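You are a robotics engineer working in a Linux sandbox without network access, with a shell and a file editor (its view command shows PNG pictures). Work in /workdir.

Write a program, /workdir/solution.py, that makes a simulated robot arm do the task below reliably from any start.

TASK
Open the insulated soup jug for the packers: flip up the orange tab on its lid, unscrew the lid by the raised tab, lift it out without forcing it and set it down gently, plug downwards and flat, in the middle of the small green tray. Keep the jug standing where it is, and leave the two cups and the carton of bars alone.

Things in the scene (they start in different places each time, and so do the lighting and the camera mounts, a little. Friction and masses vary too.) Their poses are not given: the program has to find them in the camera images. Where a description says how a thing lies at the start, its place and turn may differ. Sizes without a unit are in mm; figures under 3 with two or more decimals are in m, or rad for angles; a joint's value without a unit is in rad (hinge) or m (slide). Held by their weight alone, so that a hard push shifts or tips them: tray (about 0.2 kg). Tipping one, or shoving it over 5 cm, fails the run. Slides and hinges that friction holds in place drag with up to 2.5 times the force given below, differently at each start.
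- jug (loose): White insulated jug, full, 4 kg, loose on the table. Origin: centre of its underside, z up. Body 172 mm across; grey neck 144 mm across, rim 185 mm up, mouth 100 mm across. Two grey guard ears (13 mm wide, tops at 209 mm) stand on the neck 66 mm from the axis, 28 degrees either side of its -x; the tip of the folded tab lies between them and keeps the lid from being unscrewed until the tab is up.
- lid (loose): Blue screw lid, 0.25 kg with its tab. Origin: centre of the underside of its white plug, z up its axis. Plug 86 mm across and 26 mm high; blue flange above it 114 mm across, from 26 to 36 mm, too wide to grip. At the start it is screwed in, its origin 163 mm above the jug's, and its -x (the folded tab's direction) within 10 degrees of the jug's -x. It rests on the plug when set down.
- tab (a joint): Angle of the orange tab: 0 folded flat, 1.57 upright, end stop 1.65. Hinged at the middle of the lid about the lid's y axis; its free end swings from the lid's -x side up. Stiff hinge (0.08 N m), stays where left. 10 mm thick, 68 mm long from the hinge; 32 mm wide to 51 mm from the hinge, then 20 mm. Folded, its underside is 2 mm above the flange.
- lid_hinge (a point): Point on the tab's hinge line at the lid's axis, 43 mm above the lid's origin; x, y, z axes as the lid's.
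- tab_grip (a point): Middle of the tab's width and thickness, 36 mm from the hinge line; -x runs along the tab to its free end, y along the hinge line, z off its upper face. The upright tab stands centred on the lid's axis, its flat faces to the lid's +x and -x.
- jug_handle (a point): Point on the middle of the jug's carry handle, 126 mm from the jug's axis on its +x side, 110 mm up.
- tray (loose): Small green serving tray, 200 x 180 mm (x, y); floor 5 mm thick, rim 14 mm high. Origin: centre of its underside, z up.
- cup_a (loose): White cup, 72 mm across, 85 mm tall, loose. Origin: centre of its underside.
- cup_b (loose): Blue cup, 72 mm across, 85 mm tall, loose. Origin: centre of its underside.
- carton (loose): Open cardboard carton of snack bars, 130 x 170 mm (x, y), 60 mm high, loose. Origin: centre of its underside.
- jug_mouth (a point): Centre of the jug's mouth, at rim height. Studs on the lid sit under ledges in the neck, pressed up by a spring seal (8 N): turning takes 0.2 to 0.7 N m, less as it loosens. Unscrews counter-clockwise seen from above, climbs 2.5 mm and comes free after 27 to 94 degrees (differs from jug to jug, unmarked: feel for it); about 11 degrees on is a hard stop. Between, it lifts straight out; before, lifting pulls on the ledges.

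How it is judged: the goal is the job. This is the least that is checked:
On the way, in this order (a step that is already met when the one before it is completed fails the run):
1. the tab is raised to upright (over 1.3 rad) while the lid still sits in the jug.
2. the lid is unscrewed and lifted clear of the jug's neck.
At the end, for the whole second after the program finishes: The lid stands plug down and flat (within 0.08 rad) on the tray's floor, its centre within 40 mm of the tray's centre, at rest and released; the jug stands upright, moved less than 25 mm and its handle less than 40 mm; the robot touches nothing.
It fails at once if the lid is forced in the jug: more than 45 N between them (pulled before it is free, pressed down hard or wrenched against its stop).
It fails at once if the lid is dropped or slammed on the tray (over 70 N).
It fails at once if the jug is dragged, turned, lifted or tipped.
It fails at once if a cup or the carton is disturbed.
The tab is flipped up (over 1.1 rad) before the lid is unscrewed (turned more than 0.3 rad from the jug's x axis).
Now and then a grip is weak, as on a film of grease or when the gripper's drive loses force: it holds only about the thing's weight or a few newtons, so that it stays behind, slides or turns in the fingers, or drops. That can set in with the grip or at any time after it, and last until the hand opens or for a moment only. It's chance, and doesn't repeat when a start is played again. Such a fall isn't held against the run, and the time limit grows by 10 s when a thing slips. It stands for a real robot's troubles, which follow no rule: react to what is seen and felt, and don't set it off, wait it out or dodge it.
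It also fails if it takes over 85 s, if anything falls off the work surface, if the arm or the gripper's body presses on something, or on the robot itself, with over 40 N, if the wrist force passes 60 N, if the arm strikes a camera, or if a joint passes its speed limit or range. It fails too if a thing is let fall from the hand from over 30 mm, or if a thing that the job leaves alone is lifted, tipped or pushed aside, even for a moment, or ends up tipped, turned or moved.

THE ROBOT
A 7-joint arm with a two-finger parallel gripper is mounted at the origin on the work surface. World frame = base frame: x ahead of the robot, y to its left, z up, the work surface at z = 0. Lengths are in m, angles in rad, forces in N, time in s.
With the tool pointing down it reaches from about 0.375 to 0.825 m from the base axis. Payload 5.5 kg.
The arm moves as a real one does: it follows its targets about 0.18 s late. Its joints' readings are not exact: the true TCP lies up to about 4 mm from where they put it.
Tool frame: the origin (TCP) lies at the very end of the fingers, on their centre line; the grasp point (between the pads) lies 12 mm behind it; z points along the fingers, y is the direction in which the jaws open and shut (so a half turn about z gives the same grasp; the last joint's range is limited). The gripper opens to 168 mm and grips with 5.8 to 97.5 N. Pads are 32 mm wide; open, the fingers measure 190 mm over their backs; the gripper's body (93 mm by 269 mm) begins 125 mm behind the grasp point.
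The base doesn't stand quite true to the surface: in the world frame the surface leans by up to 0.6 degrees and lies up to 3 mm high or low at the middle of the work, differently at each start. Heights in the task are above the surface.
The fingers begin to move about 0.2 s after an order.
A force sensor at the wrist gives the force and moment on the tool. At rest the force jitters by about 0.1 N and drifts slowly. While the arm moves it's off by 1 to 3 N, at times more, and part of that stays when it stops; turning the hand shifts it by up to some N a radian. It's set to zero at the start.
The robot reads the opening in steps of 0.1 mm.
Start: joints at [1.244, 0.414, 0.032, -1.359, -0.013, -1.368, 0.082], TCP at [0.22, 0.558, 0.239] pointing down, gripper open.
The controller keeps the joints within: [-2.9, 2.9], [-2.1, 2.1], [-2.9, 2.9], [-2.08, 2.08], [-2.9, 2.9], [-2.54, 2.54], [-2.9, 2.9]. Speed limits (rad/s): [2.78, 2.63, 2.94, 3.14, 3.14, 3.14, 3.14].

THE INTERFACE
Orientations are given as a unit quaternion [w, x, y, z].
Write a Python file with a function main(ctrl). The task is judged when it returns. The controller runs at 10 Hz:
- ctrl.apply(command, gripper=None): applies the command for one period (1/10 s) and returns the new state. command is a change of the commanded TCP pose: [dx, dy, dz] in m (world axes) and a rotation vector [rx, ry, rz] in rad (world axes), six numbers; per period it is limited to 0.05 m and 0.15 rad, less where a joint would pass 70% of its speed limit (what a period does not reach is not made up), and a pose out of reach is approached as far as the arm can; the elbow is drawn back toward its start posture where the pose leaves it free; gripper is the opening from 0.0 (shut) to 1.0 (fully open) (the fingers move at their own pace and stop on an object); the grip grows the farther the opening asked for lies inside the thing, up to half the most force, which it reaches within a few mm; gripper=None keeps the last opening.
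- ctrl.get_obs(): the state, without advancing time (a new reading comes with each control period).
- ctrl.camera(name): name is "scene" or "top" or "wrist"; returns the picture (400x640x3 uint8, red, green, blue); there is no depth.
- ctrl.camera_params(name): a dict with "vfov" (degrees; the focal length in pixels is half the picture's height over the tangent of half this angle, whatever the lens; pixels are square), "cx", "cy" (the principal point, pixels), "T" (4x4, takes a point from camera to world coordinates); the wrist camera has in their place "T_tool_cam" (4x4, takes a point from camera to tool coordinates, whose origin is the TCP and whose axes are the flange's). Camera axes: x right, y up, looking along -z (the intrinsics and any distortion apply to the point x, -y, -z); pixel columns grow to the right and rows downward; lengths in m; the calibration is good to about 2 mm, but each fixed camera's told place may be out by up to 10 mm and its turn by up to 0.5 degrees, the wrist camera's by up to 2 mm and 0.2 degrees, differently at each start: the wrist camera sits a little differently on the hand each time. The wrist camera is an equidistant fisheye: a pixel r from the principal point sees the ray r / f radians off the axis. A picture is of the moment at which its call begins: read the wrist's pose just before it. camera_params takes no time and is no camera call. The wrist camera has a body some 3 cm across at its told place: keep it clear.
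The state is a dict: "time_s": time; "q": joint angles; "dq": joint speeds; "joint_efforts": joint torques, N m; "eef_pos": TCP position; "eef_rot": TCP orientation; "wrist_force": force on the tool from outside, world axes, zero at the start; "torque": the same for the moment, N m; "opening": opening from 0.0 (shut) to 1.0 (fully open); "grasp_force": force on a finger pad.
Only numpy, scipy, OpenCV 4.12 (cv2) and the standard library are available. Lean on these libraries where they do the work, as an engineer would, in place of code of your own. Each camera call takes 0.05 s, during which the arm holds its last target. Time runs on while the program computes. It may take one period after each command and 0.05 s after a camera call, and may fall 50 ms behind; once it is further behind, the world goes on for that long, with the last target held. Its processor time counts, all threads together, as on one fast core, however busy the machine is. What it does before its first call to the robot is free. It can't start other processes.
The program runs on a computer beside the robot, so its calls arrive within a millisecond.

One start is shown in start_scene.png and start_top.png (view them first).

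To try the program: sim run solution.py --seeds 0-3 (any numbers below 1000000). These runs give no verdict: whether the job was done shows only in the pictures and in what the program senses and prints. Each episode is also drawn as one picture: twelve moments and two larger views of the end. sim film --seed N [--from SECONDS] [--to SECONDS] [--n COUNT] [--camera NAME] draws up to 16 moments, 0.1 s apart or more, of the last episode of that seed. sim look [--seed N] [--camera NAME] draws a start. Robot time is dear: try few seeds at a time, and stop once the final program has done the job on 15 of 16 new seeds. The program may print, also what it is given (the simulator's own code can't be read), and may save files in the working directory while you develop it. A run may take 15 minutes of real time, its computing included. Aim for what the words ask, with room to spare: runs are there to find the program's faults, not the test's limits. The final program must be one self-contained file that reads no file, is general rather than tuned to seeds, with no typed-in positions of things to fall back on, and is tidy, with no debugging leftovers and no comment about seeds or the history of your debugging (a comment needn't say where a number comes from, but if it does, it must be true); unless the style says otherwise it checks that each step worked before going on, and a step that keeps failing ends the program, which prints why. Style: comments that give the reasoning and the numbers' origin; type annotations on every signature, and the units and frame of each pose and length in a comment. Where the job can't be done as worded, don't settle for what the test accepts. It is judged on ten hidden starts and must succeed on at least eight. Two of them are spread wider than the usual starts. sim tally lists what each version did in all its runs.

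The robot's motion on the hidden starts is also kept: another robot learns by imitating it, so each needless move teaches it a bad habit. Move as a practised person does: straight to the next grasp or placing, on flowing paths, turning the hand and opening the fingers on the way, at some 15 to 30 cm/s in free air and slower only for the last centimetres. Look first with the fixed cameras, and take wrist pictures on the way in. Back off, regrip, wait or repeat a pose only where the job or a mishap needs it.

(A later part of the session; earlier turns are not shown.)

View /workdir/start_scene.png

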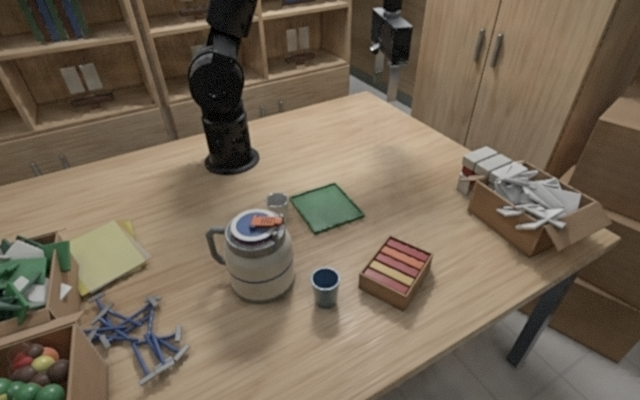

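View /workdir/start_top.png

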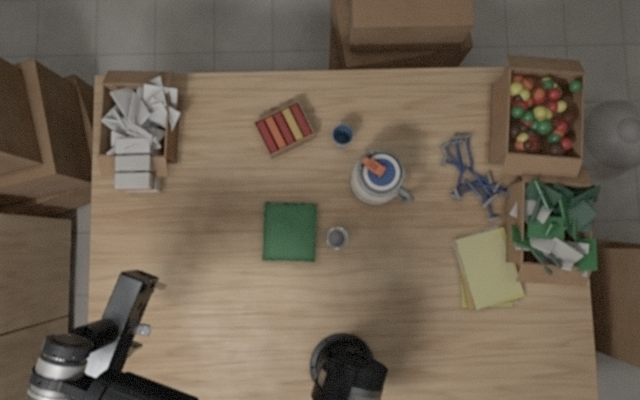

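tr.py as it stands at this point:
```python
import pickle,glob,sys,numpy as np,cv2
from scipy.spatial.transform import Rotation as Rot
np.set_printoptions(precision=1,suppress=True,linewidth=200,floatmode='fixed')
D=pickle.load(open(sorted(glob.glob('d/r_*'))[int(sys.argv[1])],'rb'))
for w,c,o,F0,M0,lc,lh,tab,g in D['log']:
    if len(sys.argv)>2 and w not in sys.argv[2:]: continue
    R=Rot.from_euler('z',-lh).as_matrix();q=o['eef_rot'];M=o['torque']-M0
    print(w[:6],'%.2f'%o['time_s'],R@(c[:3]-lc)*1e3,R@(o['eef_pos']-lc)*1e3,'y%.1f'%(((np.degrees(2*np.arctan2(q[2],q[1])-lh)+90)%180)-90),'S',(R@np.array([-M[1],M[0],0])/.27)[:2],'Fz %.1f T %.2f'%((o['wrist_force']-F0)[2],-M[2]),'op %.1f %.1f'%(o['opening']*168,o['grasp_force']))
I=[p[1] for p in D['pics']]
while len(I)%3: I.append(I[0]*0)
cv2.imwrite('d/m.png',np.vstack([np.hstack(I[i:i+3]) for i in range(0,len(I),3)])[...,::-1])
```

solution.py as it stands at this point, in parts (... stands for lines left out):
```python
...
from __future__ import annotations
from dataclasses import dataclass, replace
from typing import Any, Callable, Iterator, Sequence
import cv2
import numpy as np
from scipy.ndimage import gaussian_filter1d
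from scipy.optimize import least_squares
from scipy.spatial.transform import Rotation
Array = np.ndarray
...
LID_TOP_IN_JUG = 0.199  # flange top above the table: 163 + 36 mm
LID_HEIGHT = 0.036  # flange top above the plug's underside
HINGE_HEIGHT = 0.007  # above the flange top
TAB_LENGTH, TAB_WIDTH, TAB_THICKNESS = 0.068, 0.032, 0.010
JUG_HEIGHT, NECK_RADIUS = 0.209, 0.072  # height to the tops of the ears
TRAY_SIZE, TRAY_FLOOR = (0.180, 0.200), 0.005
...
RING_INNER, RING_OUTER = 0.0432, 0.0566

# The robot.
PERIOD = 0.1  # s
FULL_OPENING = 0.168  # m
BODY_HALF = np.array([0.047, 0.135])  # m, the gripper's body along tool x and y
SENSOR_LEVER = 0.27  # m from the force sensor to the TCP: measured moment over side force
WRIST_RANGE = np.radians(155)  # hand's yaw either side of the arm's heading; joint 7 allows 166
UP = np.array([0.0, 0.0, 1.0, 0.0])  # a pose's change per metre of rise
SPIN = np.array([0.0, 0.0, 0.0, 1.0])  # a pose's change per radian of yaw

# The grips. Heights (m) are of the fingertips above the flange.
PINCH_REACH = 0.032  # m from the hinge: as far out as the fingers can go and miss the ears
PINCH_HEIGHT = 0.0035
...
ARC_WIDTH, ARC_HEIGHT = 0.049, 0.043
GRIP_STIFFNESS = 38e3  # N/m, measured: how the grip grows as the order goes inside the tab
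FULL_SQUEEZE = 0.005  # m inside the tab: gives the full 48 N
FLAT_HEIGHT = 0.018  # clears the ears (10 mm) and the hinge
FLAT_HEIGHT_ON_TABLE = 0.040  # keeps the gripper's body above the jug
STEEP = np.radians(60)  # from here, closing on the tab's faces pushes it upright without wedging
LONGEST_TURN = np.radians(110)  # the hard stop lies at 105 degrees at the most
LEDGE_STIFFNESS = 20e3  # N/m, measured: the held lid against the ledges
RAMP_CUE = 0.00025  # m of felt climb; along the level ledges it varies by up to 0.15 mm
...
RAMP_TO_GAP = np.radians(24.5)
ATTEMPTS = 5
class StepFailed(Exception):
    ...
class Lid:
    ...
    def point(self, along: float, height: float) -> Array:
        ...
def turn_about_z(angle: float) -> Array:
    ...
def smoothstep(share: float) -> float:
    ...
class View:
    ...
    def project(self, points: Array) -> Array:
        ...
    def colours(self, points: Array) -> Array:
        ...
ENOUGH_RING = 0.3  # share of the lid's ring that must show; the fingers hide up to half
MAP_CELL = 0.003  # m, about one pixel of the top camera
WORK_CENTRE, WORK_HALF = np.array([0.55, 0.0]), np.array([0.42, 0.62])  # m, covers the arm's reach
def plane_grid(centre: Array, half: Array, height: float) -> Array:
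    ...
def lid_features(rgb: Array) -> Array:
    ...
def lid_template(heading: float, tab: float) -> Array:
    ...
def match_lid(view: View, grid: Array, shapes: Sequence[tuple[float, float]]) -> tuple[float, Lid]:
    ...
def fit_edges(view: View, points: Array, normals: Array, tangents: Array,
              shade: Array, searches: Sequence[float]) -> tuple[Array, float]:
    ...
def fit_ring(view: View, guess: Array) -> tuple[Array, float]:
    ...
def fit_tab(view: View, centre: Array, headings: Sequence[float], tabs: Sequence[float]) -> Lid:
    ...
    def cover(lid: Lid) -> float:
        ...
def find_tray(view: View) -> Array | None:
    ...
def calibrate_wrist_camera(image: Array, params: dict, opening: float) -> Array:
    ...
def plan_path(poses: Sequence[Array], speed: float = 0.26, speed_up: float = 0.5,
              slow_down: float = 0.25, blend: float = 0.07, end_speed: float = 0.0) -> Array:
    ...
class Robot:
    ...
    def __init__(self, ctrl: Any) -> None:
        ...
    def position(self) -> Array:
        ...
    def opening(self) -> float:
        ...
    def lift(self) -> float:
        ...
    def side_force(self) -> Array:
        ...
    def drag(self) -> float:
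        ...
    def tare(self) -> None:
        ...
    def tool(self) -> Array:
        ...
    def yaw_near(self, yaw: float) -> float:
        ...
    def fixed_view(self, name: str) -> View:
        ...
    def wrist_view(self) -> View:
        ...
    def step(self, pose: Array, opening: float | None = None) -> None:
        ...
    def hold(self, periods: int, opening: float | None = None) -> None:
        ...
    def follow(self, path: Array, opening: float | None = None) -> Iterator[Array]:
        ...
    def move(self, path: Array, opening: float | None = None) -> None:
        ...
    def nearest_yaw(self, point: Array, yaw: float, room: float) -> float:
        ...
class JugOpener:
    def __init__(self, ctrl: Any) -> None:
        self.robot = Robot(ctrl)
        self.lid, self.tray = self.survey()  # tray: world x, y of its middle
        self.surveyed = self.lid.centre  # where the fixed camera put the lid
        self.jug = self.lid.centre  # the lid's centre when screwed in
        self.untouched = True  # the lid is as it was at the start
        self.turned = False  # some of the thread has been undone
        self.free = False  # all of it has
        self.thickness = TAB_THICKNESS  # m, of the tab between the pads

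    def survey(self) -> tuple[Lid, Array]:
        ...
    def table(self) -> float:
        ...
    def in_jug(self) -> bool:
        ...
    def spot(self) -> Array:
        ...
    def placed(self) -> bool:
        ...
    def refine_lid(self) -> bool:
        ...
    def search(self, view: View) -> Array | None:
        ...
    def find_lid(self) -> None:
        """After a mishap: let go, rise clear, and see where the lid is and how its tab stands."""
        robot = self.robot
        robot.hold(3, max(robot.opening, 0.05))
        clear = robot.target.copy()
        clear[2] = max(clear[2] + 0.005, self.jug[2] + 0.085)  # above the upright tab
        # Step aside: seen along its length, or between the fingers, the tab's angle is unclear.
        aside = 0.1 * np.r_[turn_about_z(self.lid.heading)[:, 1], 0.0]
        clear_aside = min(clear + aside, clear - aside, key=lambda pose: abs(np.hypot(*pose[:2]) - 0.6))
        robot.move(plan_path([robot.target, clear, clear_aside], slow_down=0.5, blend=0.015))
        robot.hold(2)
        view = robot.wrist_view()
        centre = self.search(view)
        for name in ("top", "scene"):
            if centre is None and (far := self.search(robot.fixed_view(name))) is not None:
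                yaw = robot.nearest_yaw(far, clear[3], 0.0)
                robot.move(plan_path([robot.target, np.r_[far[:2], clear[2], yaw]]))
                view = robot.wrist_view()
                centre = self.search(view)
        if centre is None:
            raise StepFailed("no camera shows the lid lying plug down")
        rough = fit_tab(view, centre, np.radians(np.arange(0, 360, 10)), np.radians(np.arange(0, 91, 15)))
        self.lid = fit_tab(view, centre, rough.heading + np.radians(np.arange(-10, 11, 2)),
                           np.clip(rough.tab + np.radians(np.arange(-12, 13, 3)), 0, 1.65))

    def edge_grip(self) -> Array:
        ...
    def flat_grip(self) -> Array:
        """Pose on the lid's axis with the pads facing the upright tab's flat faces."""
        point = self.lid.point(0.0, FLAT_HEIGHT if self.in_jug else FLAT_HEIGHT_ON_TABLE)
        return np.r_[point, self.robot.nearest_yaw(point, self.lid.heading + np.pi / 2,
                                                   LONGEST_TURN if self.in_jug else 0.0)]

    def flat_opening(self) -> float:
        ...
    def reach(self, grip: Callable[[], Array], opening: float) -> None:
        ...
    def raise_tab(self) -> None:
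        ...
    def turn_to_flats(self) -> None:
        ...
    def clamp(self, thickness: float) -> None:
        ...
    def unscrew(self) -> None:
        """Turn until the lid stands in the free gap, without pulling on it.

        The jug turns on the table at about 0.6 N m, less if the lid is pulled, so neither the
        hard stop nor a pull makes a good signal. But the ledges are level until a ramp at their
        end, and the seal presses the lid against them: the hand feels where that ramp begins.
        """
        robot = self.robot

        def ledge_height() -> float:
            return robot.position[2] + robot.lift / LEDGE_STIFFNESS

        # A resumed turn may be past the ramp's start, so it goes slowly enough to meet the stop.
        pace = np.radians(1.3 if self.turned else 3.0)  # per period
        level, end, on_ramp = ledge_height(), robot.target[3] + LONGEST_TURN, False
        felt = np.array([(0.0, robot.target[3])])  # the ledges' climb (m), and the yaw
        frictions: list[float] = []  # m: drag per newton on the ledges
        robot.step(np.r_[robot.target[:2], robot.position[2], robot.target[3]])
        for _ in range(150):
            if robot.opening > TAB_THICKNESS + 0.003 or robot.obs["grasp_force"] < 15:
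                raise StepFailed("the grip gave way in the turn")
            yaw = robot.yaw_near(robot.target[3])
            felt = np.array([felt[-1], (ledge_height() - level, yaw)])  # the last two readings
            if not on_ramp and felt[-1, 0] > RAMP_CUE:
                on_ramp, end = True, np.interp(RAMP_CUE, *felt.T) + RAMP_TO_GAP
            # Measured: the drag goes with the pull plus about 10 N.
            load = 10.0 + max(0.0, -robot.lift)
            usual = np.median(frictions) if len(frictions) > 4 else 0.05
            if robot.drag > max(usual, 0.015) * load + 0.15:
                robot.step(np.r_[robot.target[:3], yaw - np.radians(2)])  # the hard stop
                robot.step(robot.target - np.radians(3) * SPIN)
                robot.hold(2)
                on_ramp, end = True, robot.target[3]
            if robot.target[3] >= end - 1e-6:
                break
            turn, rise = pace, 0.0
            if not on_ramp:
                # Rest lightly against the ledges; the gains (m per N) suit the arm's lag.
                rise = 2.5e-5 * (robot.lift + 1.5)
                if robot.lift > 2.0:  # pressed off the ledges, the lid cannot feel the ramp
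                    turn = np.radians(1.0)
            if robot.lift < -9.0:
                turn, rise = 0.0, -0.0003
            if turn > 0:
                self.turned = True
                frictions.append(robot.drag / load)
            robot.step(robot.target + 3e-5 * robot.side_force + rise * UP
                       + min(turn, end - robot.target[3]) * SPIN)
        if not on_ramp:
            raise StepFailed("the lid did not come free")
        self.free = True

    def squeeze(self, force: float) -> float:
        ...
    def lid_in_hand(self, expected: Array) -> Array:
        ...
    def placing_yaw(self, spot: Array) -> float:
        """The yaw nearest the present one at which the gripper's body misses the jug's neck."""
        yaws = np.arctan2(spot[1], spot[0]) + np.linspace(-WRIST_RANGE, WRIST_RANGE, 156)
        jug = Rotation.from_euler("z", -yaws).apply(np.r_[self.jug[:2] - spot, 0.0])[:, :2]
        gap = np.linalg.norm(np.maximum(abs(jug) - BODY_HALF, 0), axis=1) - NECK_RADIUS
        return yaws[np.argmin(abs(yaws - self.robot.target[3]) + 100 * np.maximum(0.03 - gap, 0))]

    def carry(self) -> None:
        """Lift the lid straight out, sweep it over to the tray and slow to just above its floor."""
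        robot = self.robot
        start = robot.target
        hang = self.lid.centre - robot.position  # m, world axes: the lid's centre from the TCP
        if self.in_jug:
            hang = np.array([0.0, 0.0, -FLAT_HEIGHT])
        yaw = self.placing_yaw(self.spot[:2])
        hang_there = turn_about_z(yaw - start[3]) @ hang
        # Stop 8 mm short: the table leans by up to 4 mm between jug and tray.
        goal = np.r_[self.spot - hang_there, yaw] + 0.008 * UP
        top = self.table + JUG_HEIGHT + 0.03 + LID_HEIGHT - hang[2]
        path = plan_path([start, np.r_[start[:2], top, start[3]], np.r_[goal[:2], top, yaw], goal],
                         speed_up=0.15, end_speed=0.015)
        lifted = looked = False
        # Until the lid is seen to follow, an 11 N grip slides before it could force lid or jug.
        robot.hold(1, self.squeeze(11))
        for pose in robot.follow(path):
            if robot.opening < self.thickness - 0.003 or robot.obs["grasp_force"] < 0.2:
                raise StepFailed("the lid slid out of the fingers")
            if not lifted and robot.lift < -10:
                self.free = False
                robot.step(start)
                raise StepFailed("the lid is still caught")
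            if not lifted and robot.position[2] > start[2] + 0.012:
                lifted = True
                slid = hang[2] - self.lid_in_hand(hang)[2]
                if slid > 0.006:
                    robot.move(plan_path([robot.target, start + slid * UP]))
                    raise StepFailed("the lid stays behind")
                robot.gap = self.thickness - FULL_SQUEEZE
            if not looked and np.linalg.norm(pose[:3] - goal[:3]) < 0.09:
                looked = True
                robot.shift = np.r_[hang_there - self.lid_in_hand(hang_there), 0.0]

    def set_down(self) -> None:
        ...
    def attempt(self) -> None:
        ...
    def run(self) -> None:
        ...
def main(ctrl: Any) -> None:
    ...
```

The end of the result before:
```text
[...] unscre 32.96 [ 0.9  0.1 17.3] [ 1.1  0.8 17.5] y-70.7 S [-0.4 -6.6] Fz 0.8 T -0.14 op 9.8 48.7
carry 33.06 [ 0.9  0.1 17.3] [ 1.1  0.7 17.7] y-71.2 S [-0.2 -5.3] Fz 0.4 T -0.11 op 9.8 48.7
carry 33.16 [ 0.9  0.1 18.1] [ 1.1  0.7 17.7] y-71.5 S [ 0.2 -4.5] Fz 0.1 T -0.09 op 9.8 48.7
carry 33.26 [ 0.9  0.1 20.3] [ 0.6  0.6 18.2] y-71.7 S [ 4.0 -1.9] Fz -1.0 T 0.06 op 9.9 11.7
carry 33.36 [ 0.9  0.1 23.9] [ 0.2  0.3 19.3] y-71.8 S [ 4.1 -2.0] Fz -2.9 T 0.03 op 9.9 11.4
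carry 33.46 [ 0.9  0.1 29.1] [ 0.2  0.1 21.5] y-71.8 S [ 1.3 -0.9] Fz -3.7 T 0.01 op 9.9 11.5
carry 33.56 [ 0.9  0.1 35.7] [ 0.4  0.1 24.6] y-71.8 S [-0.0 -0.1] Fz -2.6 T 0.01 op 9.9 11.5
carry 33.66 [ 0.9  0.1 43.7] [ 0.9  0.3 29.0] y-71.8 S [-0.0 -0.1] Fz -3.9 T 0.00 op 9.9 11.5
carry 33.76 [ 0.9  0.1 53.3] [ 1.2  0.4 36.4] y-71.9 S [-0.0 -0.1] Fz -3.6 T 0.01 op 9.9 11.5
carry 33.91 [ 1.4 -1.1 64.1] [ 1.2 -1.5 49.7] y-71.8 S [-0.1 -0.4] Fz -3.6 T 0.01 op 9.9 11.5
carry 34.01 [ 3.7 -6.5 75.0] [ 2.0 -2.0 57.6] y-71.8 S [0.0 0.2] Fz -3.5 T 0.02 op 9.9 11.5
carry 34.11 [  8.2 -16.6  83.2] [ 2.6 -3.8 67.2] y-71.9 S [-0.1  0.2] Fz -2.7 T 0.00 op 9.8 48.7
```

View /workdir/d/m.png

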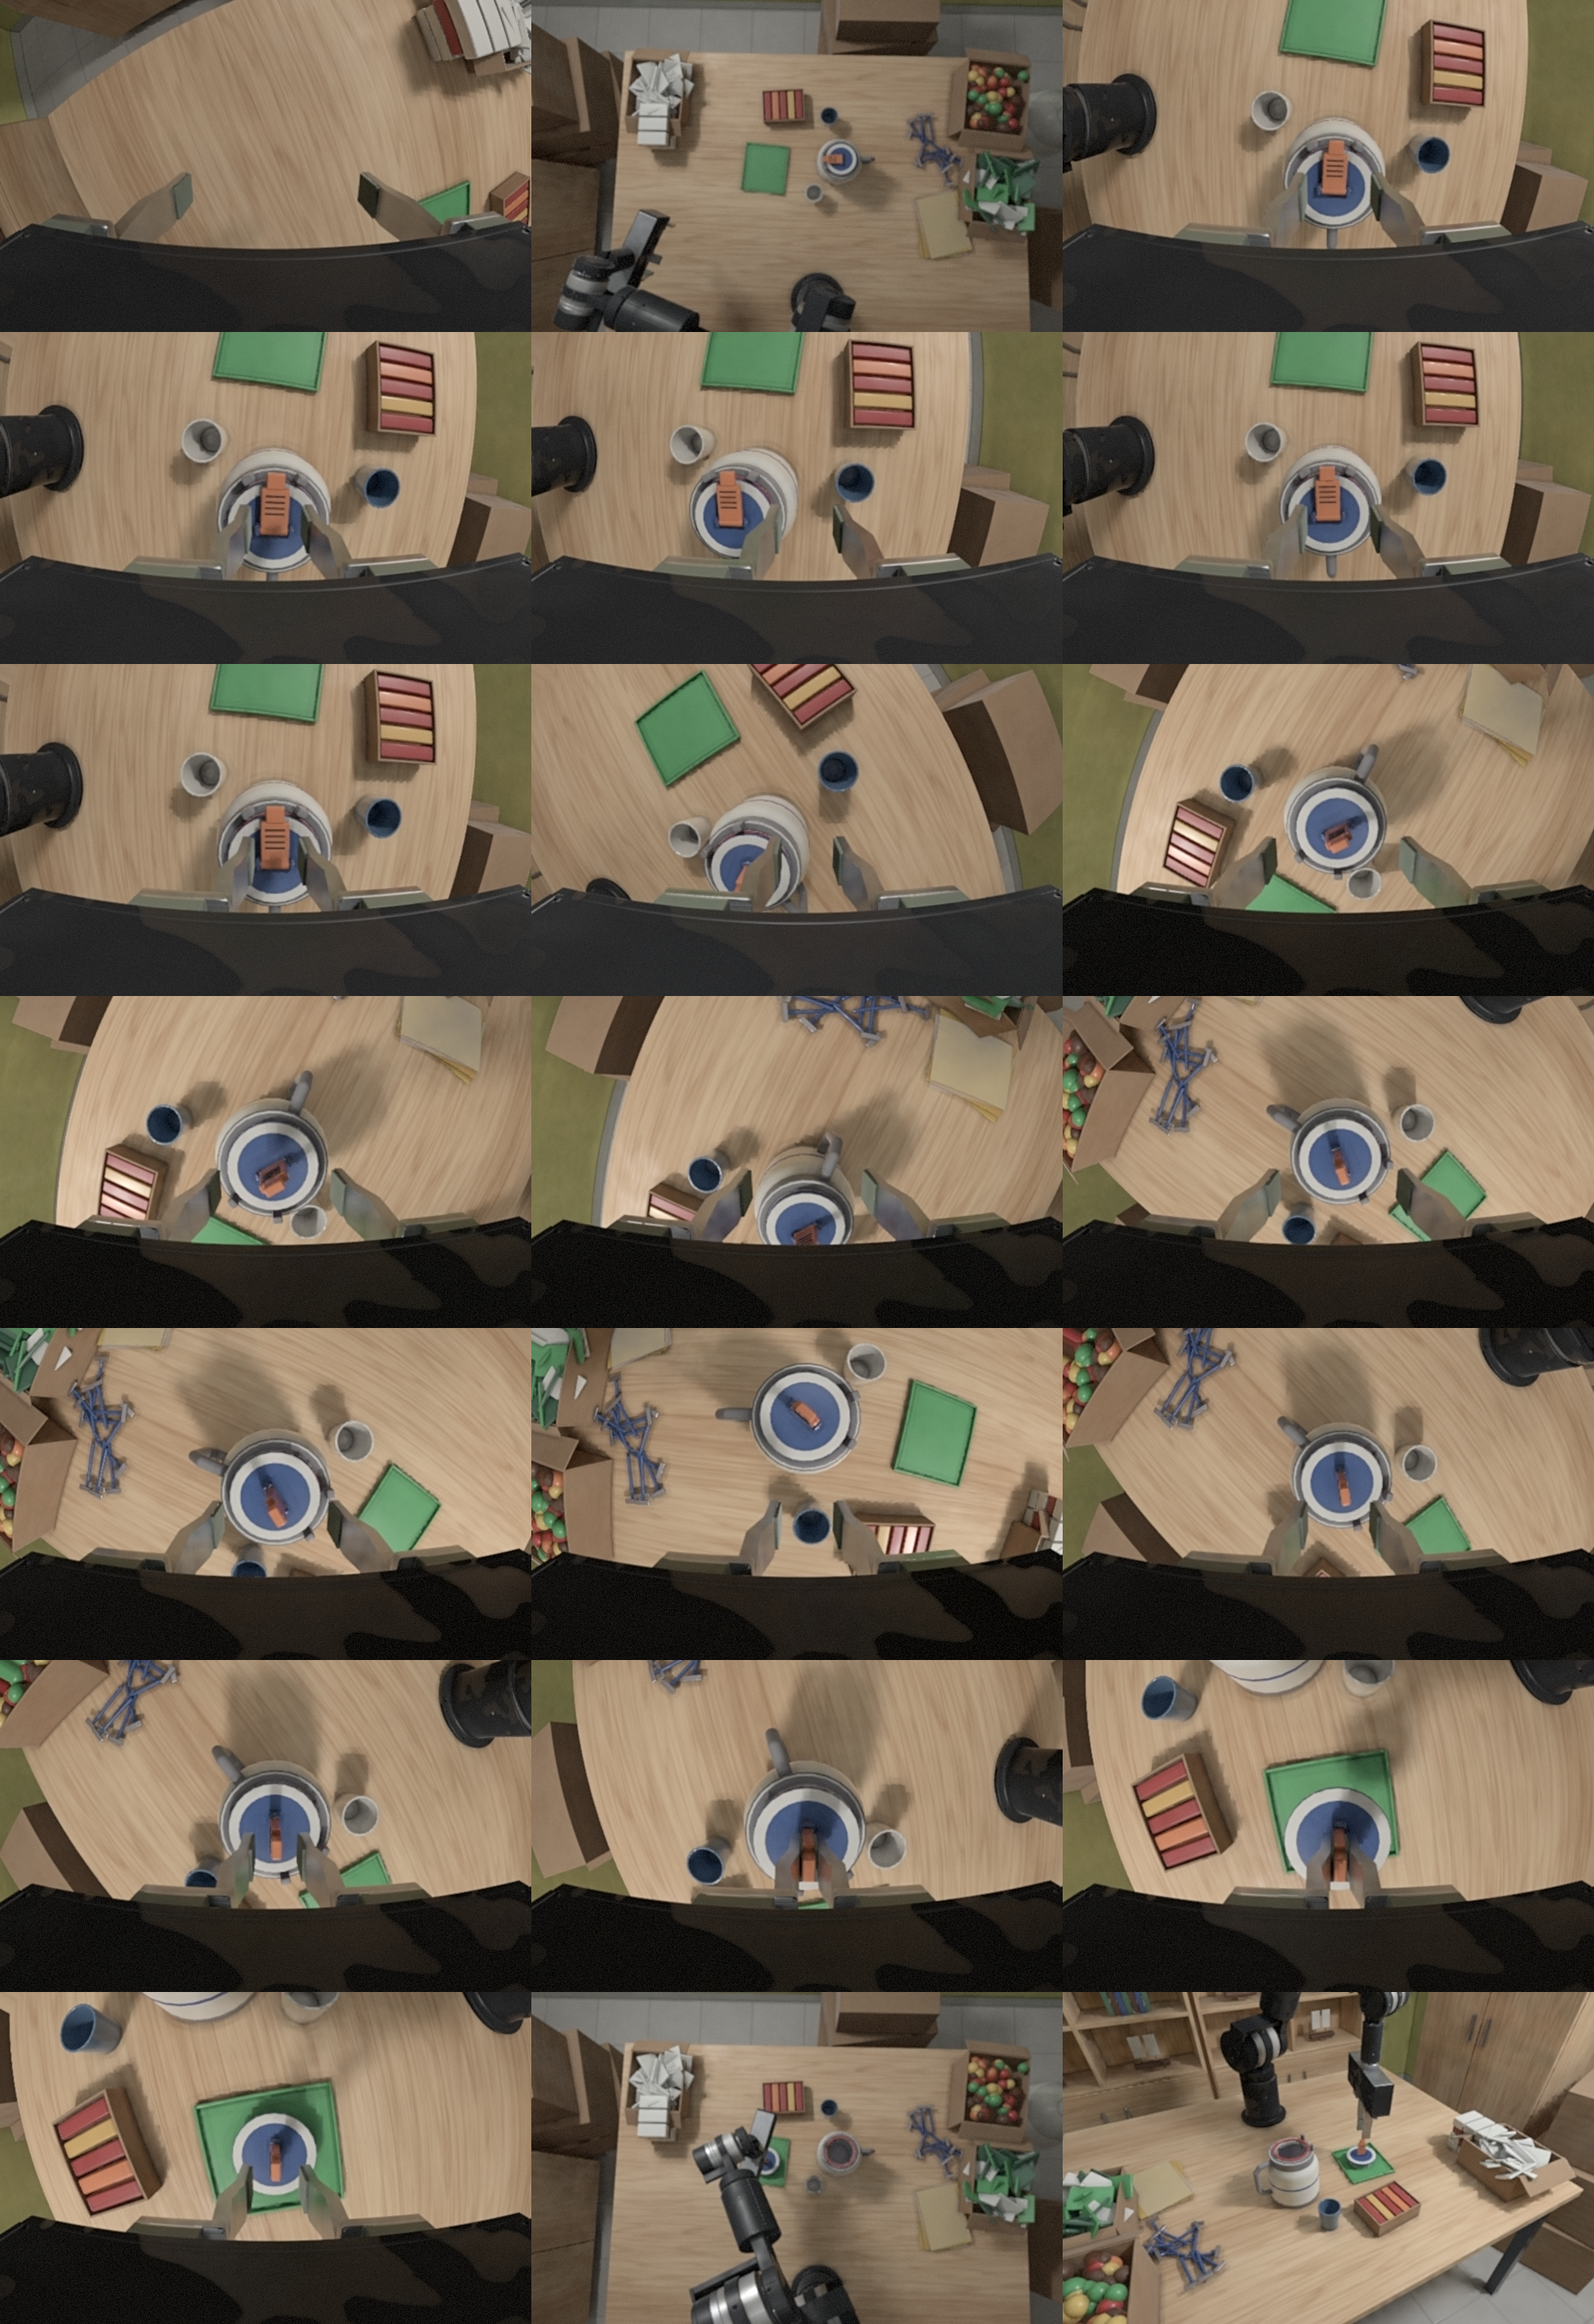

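```bash
cd /workdir; python3 tr.py -2 clamp unscrew | sed -n 17,75p | cut -c1-120
```

```text
unscre 15.30 [-0.2 -0.1 16.6] [ 0.0 -0.1 16.6] y-68.4 S [-0.0 -0.8] Fz -2.1 T 0.23 op 9.8 48.6
unscre 15.40 [-0.2 -0.2 16.6] [ 0.1  0.2 16.8] y-65.3 S [-0.0  0.1] Fz 0.4 T -0.01 op 15.1 0.0
clamp 19.15 [ 0.0  0.0 18.0] [ 1.4 -0.8 19.1] y89.9 S [ 0.0 -0.1] Fz -0.7 T -0.01 op 39.9 0.0
clamp 19.25 [ 0.0  0.0 18.0] [ 1.1 -0.8 18.4] y90.0 S [-0.1 -0.0] Fz 0.4 T -0.01 op 39.9 0.0
clamp 19.35 [ 0.0  0.0 18.0] [ 0.8 -0.7 18.2] y90.0 S [-0.0  0.0] Fz -0.7 T -0.01 op 26.5 0.0
clamp 19.45 [ 0.0  0.0 18.0] [ 0.6 -0.6 18.0] y90.0 S [-0.5  0.1] Fz 0.3 T 0.06 op 9.8 48.9
unscre 19.55 [ 0.0  0.0 18.0] [ 0.6 -0.6 17.9] y90.0 S [-1.1  0.1] Fz 1.4 T 0.03 op 9.8 48.6
unscre 19.65 [-0.0  0.0 18.1] [ 0.6 -0.6 17.9] y-90.0 S [ 0.6 -1.0] Fz 2.7 T 0.06 op 9.8 48.6
unscre 19.75 [-0.0 -0.0 18.2] [ 0.4 -0.5 17.7] y-89.3 S [ 0.4 -0.7] Fz 4.8 T 0.12 op 9.8 48.6
unscre 19.85 [-0.0 -0.0 18.3] [ 0.3 -0.5 17.4] y-88.4 S [ 0.0 -0.4] Fz 5.3 T 0.12 op 9.8 48.6
unscre 19.95 [-0.0 -0.1 18.5] [ 0.2 -0.5 17.1] y-87.5 S [ 0.0 -0.4] Fz 6.1 T 0.13 op 9.8 48.6
unscre 20.05 [ 0.0 -0.1 18.7] [ 0.1 -0.5 16.8] y-86.5 S [ 0.0 -0.3] Fz 6.3 T 0.14 op 9.8 48.6
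unscre 20.15 [ 0.0 -0.1 18.9] [ 0.1 -0.6 16.6] y-85.5 S [-0.0 -0.2] Fz 6.8 T 0.15 op 9.8 48.6
unscre 20.25 [ 0.0 -0.1 19.1] [ 0.0 -0.6 16.5] y-84.5 S [ 0.0 -0.1] Fz 6.8 T 0.15 op 9.8 48.6
unscre 20.35 [ 0.0 -0.1 19.3] [-0.1 -0.8 16.7] y-83.5 S [0.1 0.1] Fz 6.5 T 0.14 op 9.8 48.6
unscre 20.45 [ 0.0 -0.1 19.5] [-0.1 -0.9 16.9] y-82.5 S [0.1 0.1] Fz 5.7 T 0.15 op 9.8 48.6
unscre 20.55 [ 0.0 -0.1 19.7] [-0.2 -1.1 17.1] y-81.5 S [0.1 0.1] Fz 6.1 T 0.13 op 9.8 48.6
unscre 20.65 [ 0.0 -0.1 19.9] [-0.2 -1.2 17.3] y-80.5 S [0.2 0.1] Fz 5.7 T 0.14 op 9.8 48.6
unscre 20.75 [ 0.0 -0.1 20.1] [-0.3 -1.4 17.4] y-79.5 S [0.2 0.1] Fz 5.5 T 0.13 op 9.8 48.6
unscre 20.85 [ 0.0 -0.1 20.2] [-0.3 -1.5 17.6] y-78.5 S [0.3 0.2] Fz 4.9 T 0.13 op 9.8 48.6
unscre 20.95 [ 0.0 -0.1 20.4] [-0.4 -1.6 17.7] y-77.5 S [0.3 0.2] Fz 4.1 T 0.12 op 9.8 48.6
unscre 21.05 [ 0.0 -0.1 20.5] [-0.4 -1.7 17.9] y-76.5 S [0.2 0.2] Fz 1.5 T 0.16 op 9.8 48.6
unscre 21.15 [ 0.0 -0.1 20.6] [-0.3 -1.5 18.3] y-75.5 S [-1.1 -1.4] Fz -9.1 T 0.30 op 9.8 48.7
unscre 21.25 [ 0.0 -0.1 20.3] [ 0.2 -1.0 18.6] y-74.4 S [-2.0 -2.9] Fz -18.4 T 0.38 op 9.8 48.7
unscre 21.35 [-0.0 -0.2 20.0] [ 0.6 -0.6 18.8] y-73.8 S [-1.3 -3.2] Fz -22.6 T 0.19 op 9.8 48.6
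unscre 21.45 [-0.1 -0.3 19.7] [ 0.7 -0.4 18.8] y-73.5 S [-0.5 -3.4] Fz -23.2 T 0.20 op 9.8 48.6
unscre 21.55 [-0.1 -0.4 19.4] [ 0.8 -0.4 18.8] y-73.4 S [-0.4 -3.2] Fz -23.1 T 0.22 op 9.8 48.7
unscre 21.65 [-0.1 -0.5 19.1] [ 0.8 -0.4 18.8] y-73.4 S [-0.4 -2.9] Fz -23.2 T 0.23 op 9.8 48.7
unscre 21.75 [-0.1 -0.6 18.8] [ 0.8 -0.3 18.8] y-73.4 S [ 0.4 -3.2] Fz -23.1 T 0.23 op 9.8 48.7
unscre 21.85 [-0.1 -0.7 18.5] [ 0.4  0.1 18.9] y-73.4 S [ 4.0 -3.0] Fz -24.7 T 0.02 op 9.8 48.6
unscre 21.95 [ 0.0 -0.7 18.2] [ 0.1  0.4 18.9] y-73.4 S [ 2.1 -3.7] Fz -28.3 T -0.00 op 9.8 48.6
unscre 22.05 [ 0.1 -0.9 17.9] [ 0.1  0.6 19.0] y-73.4 S [ 0.0 -3.1] Fz -30.7 T 0.01 op 9.8 48.6
unscre 22.15 [ 0.1 -1.0 17.6] [ 0.2  0.7 19.0] y-73.4 S [-0.9 -2.5] Fz -30.4 T 0.04 op 9.8 48.6
unscre 22.25 [ 0.0 -1.0 17.3] [ 0.2  0.7 18.7] y-73.4 S [-0.5 -1.9] Fz -17.6 T 0.04 op 9.8 48.6
unscre 22.35 [ 0.0 -1.1 17.0] [ 0.1  0.7 18.4] y-73.4 S [2.0 0.4] Fz -6.5 T 0.04 op 9.8 48.6
unscre 22.45 [ 0.1 -1.1 16.9] [-0.0  0.5 18.1] y-73.3 S [2.9 2.8] Fz -1.2 T 0.06 op 9.8 48.6
unscre 22.55 [ 0.2 -1.0 16.9] [-0.4 -0.4 17.9] y-72.7 S [1.6 2.0] Fz 1.8 T 0.09 op 9.8 48.6
unscre 22.65 [ 0.2 -0.9 17.0] [-0.7 -0.9 17.9] y-71.7 S [0.9 1.5] Fz 1.9 T 0.14 op 9.8 48.6
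unscre 22.75 [ 0.2 -0.9 17.1] [-0.4 -1.3 17.9] y-70.5 S [-1.6  5.9] Fz 3.1 T 0.19 op 9.8 48.7
unscre 22.85 [ 0.2 -0.7 17.2] [-0.0 -1.7 17.7] y-69.2 S [-2.7 13.0] Fz 4.8 T 0.29 op 9.8 48.7
unscre 22.95 [ 0.1 -0.3 17.3] [-0.1 -1.9 17.6] y-68.1 S [-2.1 12.8] Fz 6.2 T 0.25 op 9.8 48.7
unscre 23.05 [ 0.1  0.1 17.5] [-0.3 -1.9 17.5] y-67.1 S [-1.2 12.0] Fz 6.4 T 0.25 op 9.8 48.7
unscre 23.15 [ 0.0  0.4 17.7] [-0.2 -1.8 17.2] y-66.0 S [-1.7  9.3] Fz 6.5 T 0.24 op 9.8 48.7
unscre 23.25 [-0.0  0.7 17.9] [-0.1 -1.8 17.0] y-65.0 S [-1.8  7.0] Fz 6.4 T 0.23 op 9.8 48.7
unscre 23.35 [-0.1  0.9 18.1] [ 0.0 -1.7 17.0] y-64.0 S [-1.5  5.7] Fz 6.0 T 0.20 op 9.8 48.7
unscre 23.45 [-0.1  1.1 18.3] [ 0.1 -1.7 17.3] y-63.0 S [-1.2  5.0] Fz 5.4 T 0.18 op 9.8 48.6
unscre 23.55 [-0.2  1.2 18.5] [ 0.1 -1.7 17.5] y-62.0 S [-0.9  4.7] Fz 5.1 T 0.17 op 9.8 48.6
unscre 23.65 [-0.2  1.4 18.6] [ 0.1 -1.7 17.7] y-61.0 S [-0.7  4.3] Fz 4.7 T 0.16 op 9.8 48.6
unscre 23.75 [-0.2  1.5 18.8] [ 0.0 -1.7 17.8] y-60.0 S [-0.5  2.2] Fz 3.5 T 0.16 op 9.8 48.6
unscre 23.85 [-0.2  1.6 18.9] [ 0.2 -1.3 18.0] y-58.9 S [-1.0 -1.3] Fz 0.3 T 0.17 op 9.8 48.6
unscre 23.95 [-0.3  1.5 19.0] [ 0.4 -0.7 18.2] y-57.9 S [-0.4 -2.6] Fz -4.5 T 0.22 op 9.8 48.7
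unscre 24.05 [-0.3  1.5 18.9] [ 0.4 -0.2 18.3] y-56.8 S [ 0.8 -2.5] Fz -7.4 T 0.29 op 9.8 48.7
unscre 24.15 [-0.3  1.4 18.8] [ 0.2  0.2 18.3] y-55.5 S [ 1.6 -1.5] Fz -7.4 T 0.30 op 9.8 48.7
unscre 24.25 [-0.2  1.3 18.6] [-0.0  0.5 18.4] y-54.2 S [ 1.5 -0.6] Fz -7.1 T 0.27 op 9.8 48.7
unscre 24.35 [-0.2  1.3 18.5] [-0.3  0.7 18.4] y-53.0 S [1.1 0.1] Fz -5.9 T 0.20 op 9.8 48.7
unscre 24.45 [-0.1  1.3 18.4] [-0.4  0.7 18.5] y-51.7 S [0.9 0.6] Fz -4.0 T 0.17 op 9.8 48.7
unscre 24.55 [-0.1  1.3 18.4] [-0.4  0.8 18.6] y-50.4 S [0.5 0.7] Fz -2.7 T 0.15 op 9.8 48.6
unscre 24.65 [-0.1  1.4 18.4] [-0.4  0.7 18.6] y-49.0 S [0.3 0.5] Fz -0.7 T 0.13 op 9.8 48.6
unscre 24.75 [-0.1  1.4 18.4] [-0.3  0.7 18.7] y-47.7 S [0.3 0.4] Fz 0.7 T 0.10 op 9.8 48.6
```

```bash
cd /workdir; python3 - <<'E'
s=open('solution.py').read()
def R(a,b):
    global s
    assert s.count(a)==1,a
    s=s.replace(a,b)
def B(a,z,b):
    global s
    i=s.index(a);j=s.index(z,i);s=s[:i]+b+s[j:]
R("np.radians(155)","np.radians(150)")
R("WRIST_RANGE, 156)","WRIST_RANGE, 151)")
R("        self.turned = False  # some of the thread has been undone\n        self.free = False  # all of it has\n","        self.turned = 0.0  # rad of thread undone\n        self.free = False  # the thread has run out\n")
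R("pace = np.radians(1.3 if self.turned else 3.0)","pace = np.radians(1.3 if self.turned > 0 else 3.0)")
R("        level, end, on_ramp = ledge_height(), robot.target[3] + LONGEST_TURN, False\n","        level, on_ramp = ledge_height(), False\n        zero = robot.target[3] - self.turned  # the hand's yaw with the lid screwed in\n        end = zero + LONGEST_TURN\n")
R('''            yaw = robot.yaw_near(robot.target[3])
            felt''','''            yaw = robot.yaw_near(robot.target[3])
            self.turned = yaw - zero
            felt''')
R("        robot.step(np.r_[robot.target[:2], robot.position[2], robot.target[3]])\n        for _ in range(150)","        height = level  # commanded\n        for _ in range(150)")
B("            turn, rise = pace, 0.0","        if not on_ramp:\n            raise",'''            turn = pace
            if not on_ramp or robot.lift < 0:
                # Rest lightly against the ledges. The joints stick and then jump, so the order
                # is kept near the ledges' level: 1 mm above it would end in a pull of 20 N.
                height = np.clip(height + 2.5e-5 * (robot.lift + 1.5), level - 0.0008, level + 0.0004)
            if robot.lift < -9.0:  # the extra friction could turn the jug
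                turn = 0.0
            elif robot.lift > 2.0 and not on_ramp:  # pressed off the ledges, the ramp is felt late
                turn = np.radians(1.0)
            if turn > 0:
                frictions.append(robot.drag / load)
            pose = robot.target + 2.5e-5 * robot.side_force  # m per N: settle on the lid's axis
            robot.step(np.r_[pose[:2], height, min(pose[3] + turn, end)])
''')
R('''        return np.r_[point, self.robot.nearest_yaw(point, self.lid.heading + np.pi / 2,
                                                   LONGEST_TURN if self.in_jug else 0.0)]''','''        room = LONGEST_TURN - self.turned if self.in_jug and not self.free else 0.0
        return np.r_[point, self.robot.nearest_yaw(point, self.lid.heading + np.pi / 2, room)]''')
B("        # Step aside: seen","        view = robot.wrist_view()",'''        # Step back, for a view clear of the fingers, and aside, to see how steep the tab is.
        steps = (clear + np.r_[turn_about_z(clear[3]) @ [-0.075, y, 0.0], 0.0] for y in (-0.08, 0.08))
        aside = min(steps, key=lambda pose: abs(np.hypot(*pose[:2]) - WORK_CENTRE[0]))
        robot.move(plan_path([robot.target, clear, aside], slow_down=0.5, blend=0.015))
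        robot.hold(2)
''')
R("an 11 N grip","a 9 N grip");R("self.squeeze(11)","self.squeeze(9)");R("robot.lift < -10:","robot.lift < -8.5:")
open('solution.py','w').write(s)
E
mk(){ cat solution.py wrap.py > $1; cat >> $1; }
mk fa.py <<'E'
def FAULT(s,w,n,g):
    if w=='raise_tab' and 11<=n and 'find_lid' not in s.t0: return .0335/.168
    if w=='unscrew' and 9<=n<=11: return .016/.168
    return g
E
mk fb.py <<'E'
def FAULT(s,w,n,g):
    global RAMP_TO_GAP
    if w=='raise_tab' and 9<=n and 'find_lid' not in s.t0: return .0335/.168
    RAMP_TO_GAP=np.radians(24.5 if 'carry' in s.t0 else 8)
    return g
E
sim run fa.py --seeds 1| grep -v drawn; sim run fb.py --seeds 3| grep -v drawn;  python3 summ.py 2; cat > t11.py <<'E'
from solution import *
import pickle,glob,lib,sys
I=[]
for f in sorted(glob.glob('d/r_*'))[-int(sys.argv[1]):]:
    D=pickle.load(open(f,'rb'))
    for w,im,n,ob in D['pics']:
        if w=='find_lid' and n=='wrist':
            l=[l for l in D['log'] if l[2]['time_s']>ob['time_s']+.01]
            if not l: continue
            l=l[0];v=View(np.float32(im),lib.camT(ob,{'T_tool_cam':D['mount']}),D['wp'],True)
            c=v.project(l[5]);J=cv2.resize(cv2.getRectSubPix(im,(130,130),tuple(c)),None,fx=4,fy=4,interpolation=cv2.INTER_CUBIC)
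            P=np.array([(x,y,z) for x,w in((0,.016),(.051,.016),(.068,.01)) for y in(-w,w) for z in(-.005,.005)])@Rotation.from_euler('yz',[-l[7],l[6]]).as_matrix().T+l[5]+[0,0,.007]
            for p in (v.project(P)-c+65)*4: cv2.circle(J,tuple(map(int,p)),3,(0,255,0),-1)
            print(np.degrees(l[6:8]));I.append(J)
cv2.imwrite('d/m2.png',np.hstack(I)[...,::-1])
E
python3 t11.py 2
```

View /workdir/d/m2.png

View /workdir/d/m.png

```text
seed 1: ran (32.0 s, 0.15 s of it while the program computed)
  peaks (forces smoothed over 0.04 s; joint_speed as a share of its limit): {'wrist_N': 20.41, 'joint_speed': 0.42}
  printed:
    attempt 1, 6.3 s: the tab slid out of the pinch
    attempt 2, 15.4 s: the grip gave way in the turn
    done: the lid stands on the tray
    jug [ 0.5367 -0.1324  0.1993] surv [ 0.529 -0.113  0.199] tray [0.613 0.115]
1 run
seed 3: ran (29.6 s, 0.15 s of it while the program computed)
  peaks (forces smoothed over 0.04 s; joint_speed as a share of its limit): {'wrist_N': 21.45, 'joint_speed': 0.43}
  printed:
    attempt 1, 5.8 s: the tab slid out of the pinch
    attempt 2, 16.2 s: the lid is still caught
    done: the lid stands on the tray
    jug [ 0.5489 -0.0742  0.1962] surv [ 0.55  -0.077  0.199] tray [0.5239 0.2172]
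1 run
 rea S0 z-2/0 rai S7 z-20/6 g10 cla S4 z-1/2 uns S7 z-5/8 T0.70 Tend0.70 turn80 set S4 z-2/16 n9 off[-2.5  1.6] [178.8 199.3] q7 1.9
 rea S0 z-0/0 rai S5 z-15/5 g11 cla S4 z-2/3 uns S10 z-2/3 T0.61 Tend0.61 turn67 set S4 z-3/15 n9 off[-3.8 -1.9] [185.9 201.7] q7 1.8
[278.   0.]
[114.  93.]
[90.  3.]
[144.  93.]
```

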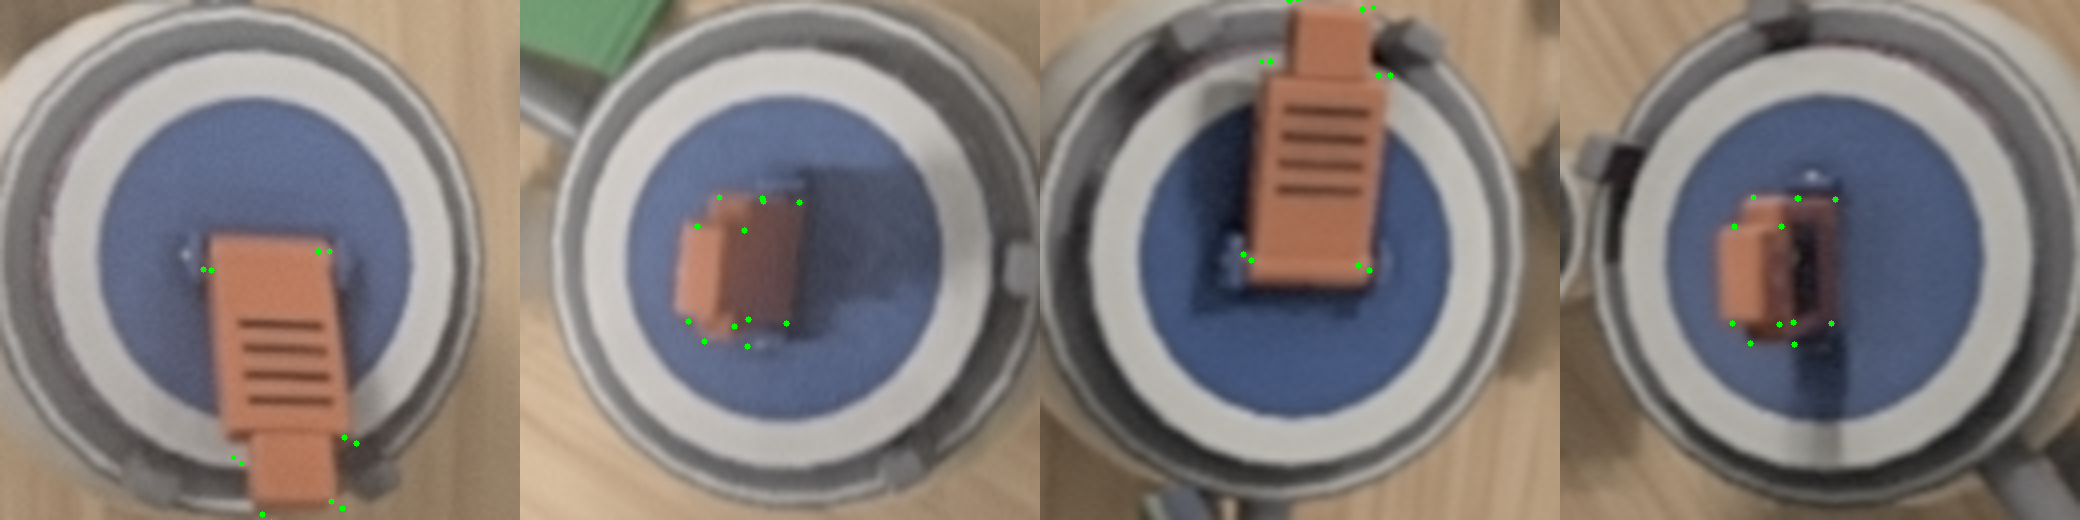

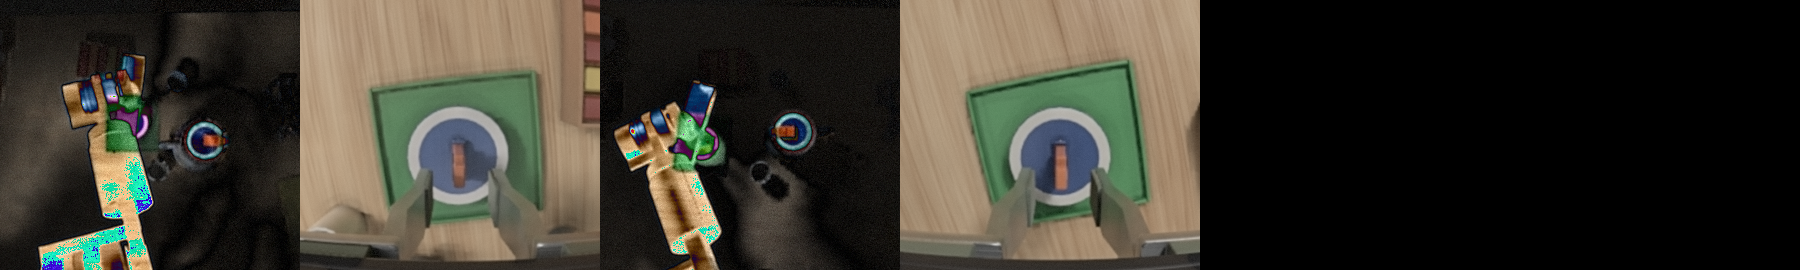

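```bash
cd /workdir; python3 tr.py -2 clamp unscrew | sed -n 19,80p | cut -c1-120 | awk 'NR%2'; cat > t12.py <<'E'
from solution import *
import pickle,glob,lib,sys
for f in sorted(glob.glob('d/r_*'))[-2:]:
    D=pickle.load(open(f,'rb'))
    for w,im,n,ob in D['pics']:
        if w=='find_lid' and n=='wrist':
            l=[l for l in D['log'] if l[2]['time_s']>ob['time_s']+.01][0];p=[l for l in D['log'] if l[2]['time_s']<ob['time_s']][-1]
            v=View(np.float32(im),lib.camT(ob,{'T_tool_cam':D['mount']}),D['wp'],True)
            a=fit_tab(v,l[5],l[6]+np.radians(np.arange(-20,21,1)),np.radians(np.arange(0,95,3)));b=fit_tab(v,l[5],[p[6]],np.radians(np.arange(0,95,3)))
            print(np.degrees([a.heading,a.tab,b.heading,b.tab]),(l[5]-p[5])*1e3)
E
python3 t12.py
```

```text
clamp 19.25 [ 0.0  0.0 18.0] [ 0.4 -0.6 19.0] y89.7 S [-0.1  0.0] Fz -0.5 T -0.01 op 47.1 0.0
clamp 19.45 [ 0.0  0.0 18.0] [ 0.1 -0.8 18.2] y-90.0 S [0.0 0.0] Fz 0.2 T 0.01 op 33.6 0.0
clamp 19.65 [ 0.0  0.0 18.0] [-0.1 -0.7 17.9] y-89.9 S [ 2.1 -3.4] Fz 2.1 T -0.02 op 9.8 48.7
unscre 19.85 [ 0.1 -0.2 18.2] [-0.5  0.3 17.9] y-89.5 S [ 5.0 -4.2] Fz 3.9 T 0.15 op 9.8 48.7
unscre 20.05 [ 0.4 -0.4 18.4] [-0.5  0.4 17.9] y-87.9 S [ 5.7 -2.3] Fz 3.2 T 0.21 op 9.8 48.7
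unscre 20.25 [ 0.7 -0.5 18.4] [-0.3  0.4 17.7] y-86.0 S [0.5 0.3] Fz 5.3 T 0.13 op 9.8 48.7
unscre 20.45 [ 0.7 -0.5 18.4] [ 0.4 -0.6 17.3] y-83.8 S [-0.7  0.4] Fz 5.7 T 0.13 op 9.8 48.7
unscre 20.65 [ 0.6 -0.5 18.4] [ 0.6 -0.7 17.0] y-81.8 S [-0.3 -0.3] Fz 6.9 T 0.15 op 9.8 48.7
unscre 20.85 [ 0.6 -0.5 18.4] [ 0.6 -0.7 16.7] y-79.8 S [-0.2 -0.4] Fz 7.3 T 0.16 op 9.8 48.7
unscre 21.05 [ 0.6 -0.5 18.4] [ 0.6 -0.6 16.4] y-77.8 S [-0.2 -0.4] Fz 7.9 T 0.17 op 9.8 48.7
unscre 21.25 [ 0.6 -0.5 18.4] [ 0.6 -0.6 16.4] y-75.8 S [-0.1 -0.3] Fz 7.6 T 0.17 op 9.8 48.7
unscre 21.45 [ 0.6 -0.5 18.4] [ 0.6 -0.7 16.5] y-73.8 S [-0.1 -0.4] Fz 8.1 T 0.17 op 9.8 48.7
unscre 21.65 [ 0.6 -0.6 18.4] [ 0.6 -0.7 16.5] y-71.8 S [-0.0 -0.3] Fz 8.0 T 0.17 op 9.8 48.7
unscre 21.85 [ 0.6 -0.6 18.4] [ 0.6 -0.7 16.4] y-69.8 S [ 0.0 -0.4] Fz 8.2 T 0.16 op 9.8 48.7
unscre 22.05 [ 0.6 -0.6 18.4] [ 0.7 -0.7 16.4] y-67.8 S [ 0.1 -0.4] Fz 7.7 T 0.16 op 9.8 48.7
unscre 22.25 [ 0.6 -0.6 18.4] [ 0.7 -0.7 16.4] y-65.8 S [ 0.1 -0.3] Fz 8.0 T 0.17 op 9.8 48.7
unscre 22.45 [ 0.6 -0.6 18.4] [ 0.7 -0.7 16.4] y-63.8 S [ 0.1 -0.3] Fz 7.8 T 0.16 op 9.8 48.7
unscre 22.65 [ 0.6 -0.6 18.4] [ 0.7 -0.8 16.4] y-61.8 S [ 0.2 -0.4] Fz 8.1 T 0.16 op 9.8 48.7
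unscre 22.85 [ 0.6 -0.7 18.4] [ 0.7 -0.8 16.4] y-59.8 S [ 0.2 -0.3] Fz 7.8 T 0.16 op 9.8 48.7
unscre 23.05 [ 0.6 -0.7 18.4] [ 0.7 -0.8 16.4] y-57.8 S [ 0.3 -0.3] Fz 7.9 T 0.15 op 9.8 48.7
unscre 23.25 [ 0.6 -0.7 18.4] [ 0.7 -0.8 16.4] y-55.8 S [ 0.3 -0.3] Fz 8.0 T 0.17 op 9.8 48.7
unscre 23.45 [ 0.7 -0.7 18.4] [ 0.8 -0.8 16.4] y-53.8 S [ 0.3 -0.2] Fz 8.0 T 0.17 op 9.8 48.7
unscre 23.65 [ 0.7 -0.7 18.4] [ 0.8 -0.8 16.4] y-51.8 S [ 0.4 -0.2] Fz 7.9 T 0.17 op 9.8 48.7
unscre 23.85 [ 0.7 -0.7 18.4] [ 0.8 -0.8 16.4] y-49.8 S [ 0.4 -0.2] Fz 8.1 T 0.17 op 9.8 48.7
unscre 24.05 [ 0.7 -0.7 18.4] [ 0.9 -0.8 16.4] y-47.8 S [ 0.4 -0.2] Fz 7.6 T 0.17 op 9.8 48.7
unscre 24.25 [ 0.7 -0.7 18.4] [ 0.9 -0.8 16.4] y-45.8 S [ 0.5 -0.2] Fz 8.5 T 0.16 op 9.8 48.7
unscre 24.45 [ 0.8 -0.7 18.4] [ 0.8 -0.8 16.4] y-43.8 S [-1.2 -1.0] Fz 7.7 T 0.27 op 9.8 48.7
unscre 24.65 [ 0.7 -0.8 18.4] [ 0.5 -1.0 16.5] y-42.2 S [-2.8 -2.2] Fz 6.4 T 0.70 op 9.9 48.7
unscre 24.85 [ 0.7 -0.8 18.4] [ 0.6  0.3 16.8] y-45.5 S [ 0.5 -1.9] Fz 7.7 T -0.10 op 9.8 48.7
[278.     0.   267.25  36.  ] [-0.34827639  0.6844949  -0.7265765 ]
[114.  93. 269.  87.] [-1.23140609  0.36265291 -0.54359768]
[89.    0.   93.75 18.  ] [-1.49375329 -0.01647063  0.39679251]
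[143.    93.    95.25  90.  ] [-1.30348012 -0.45281982  1.3551422 ]
```

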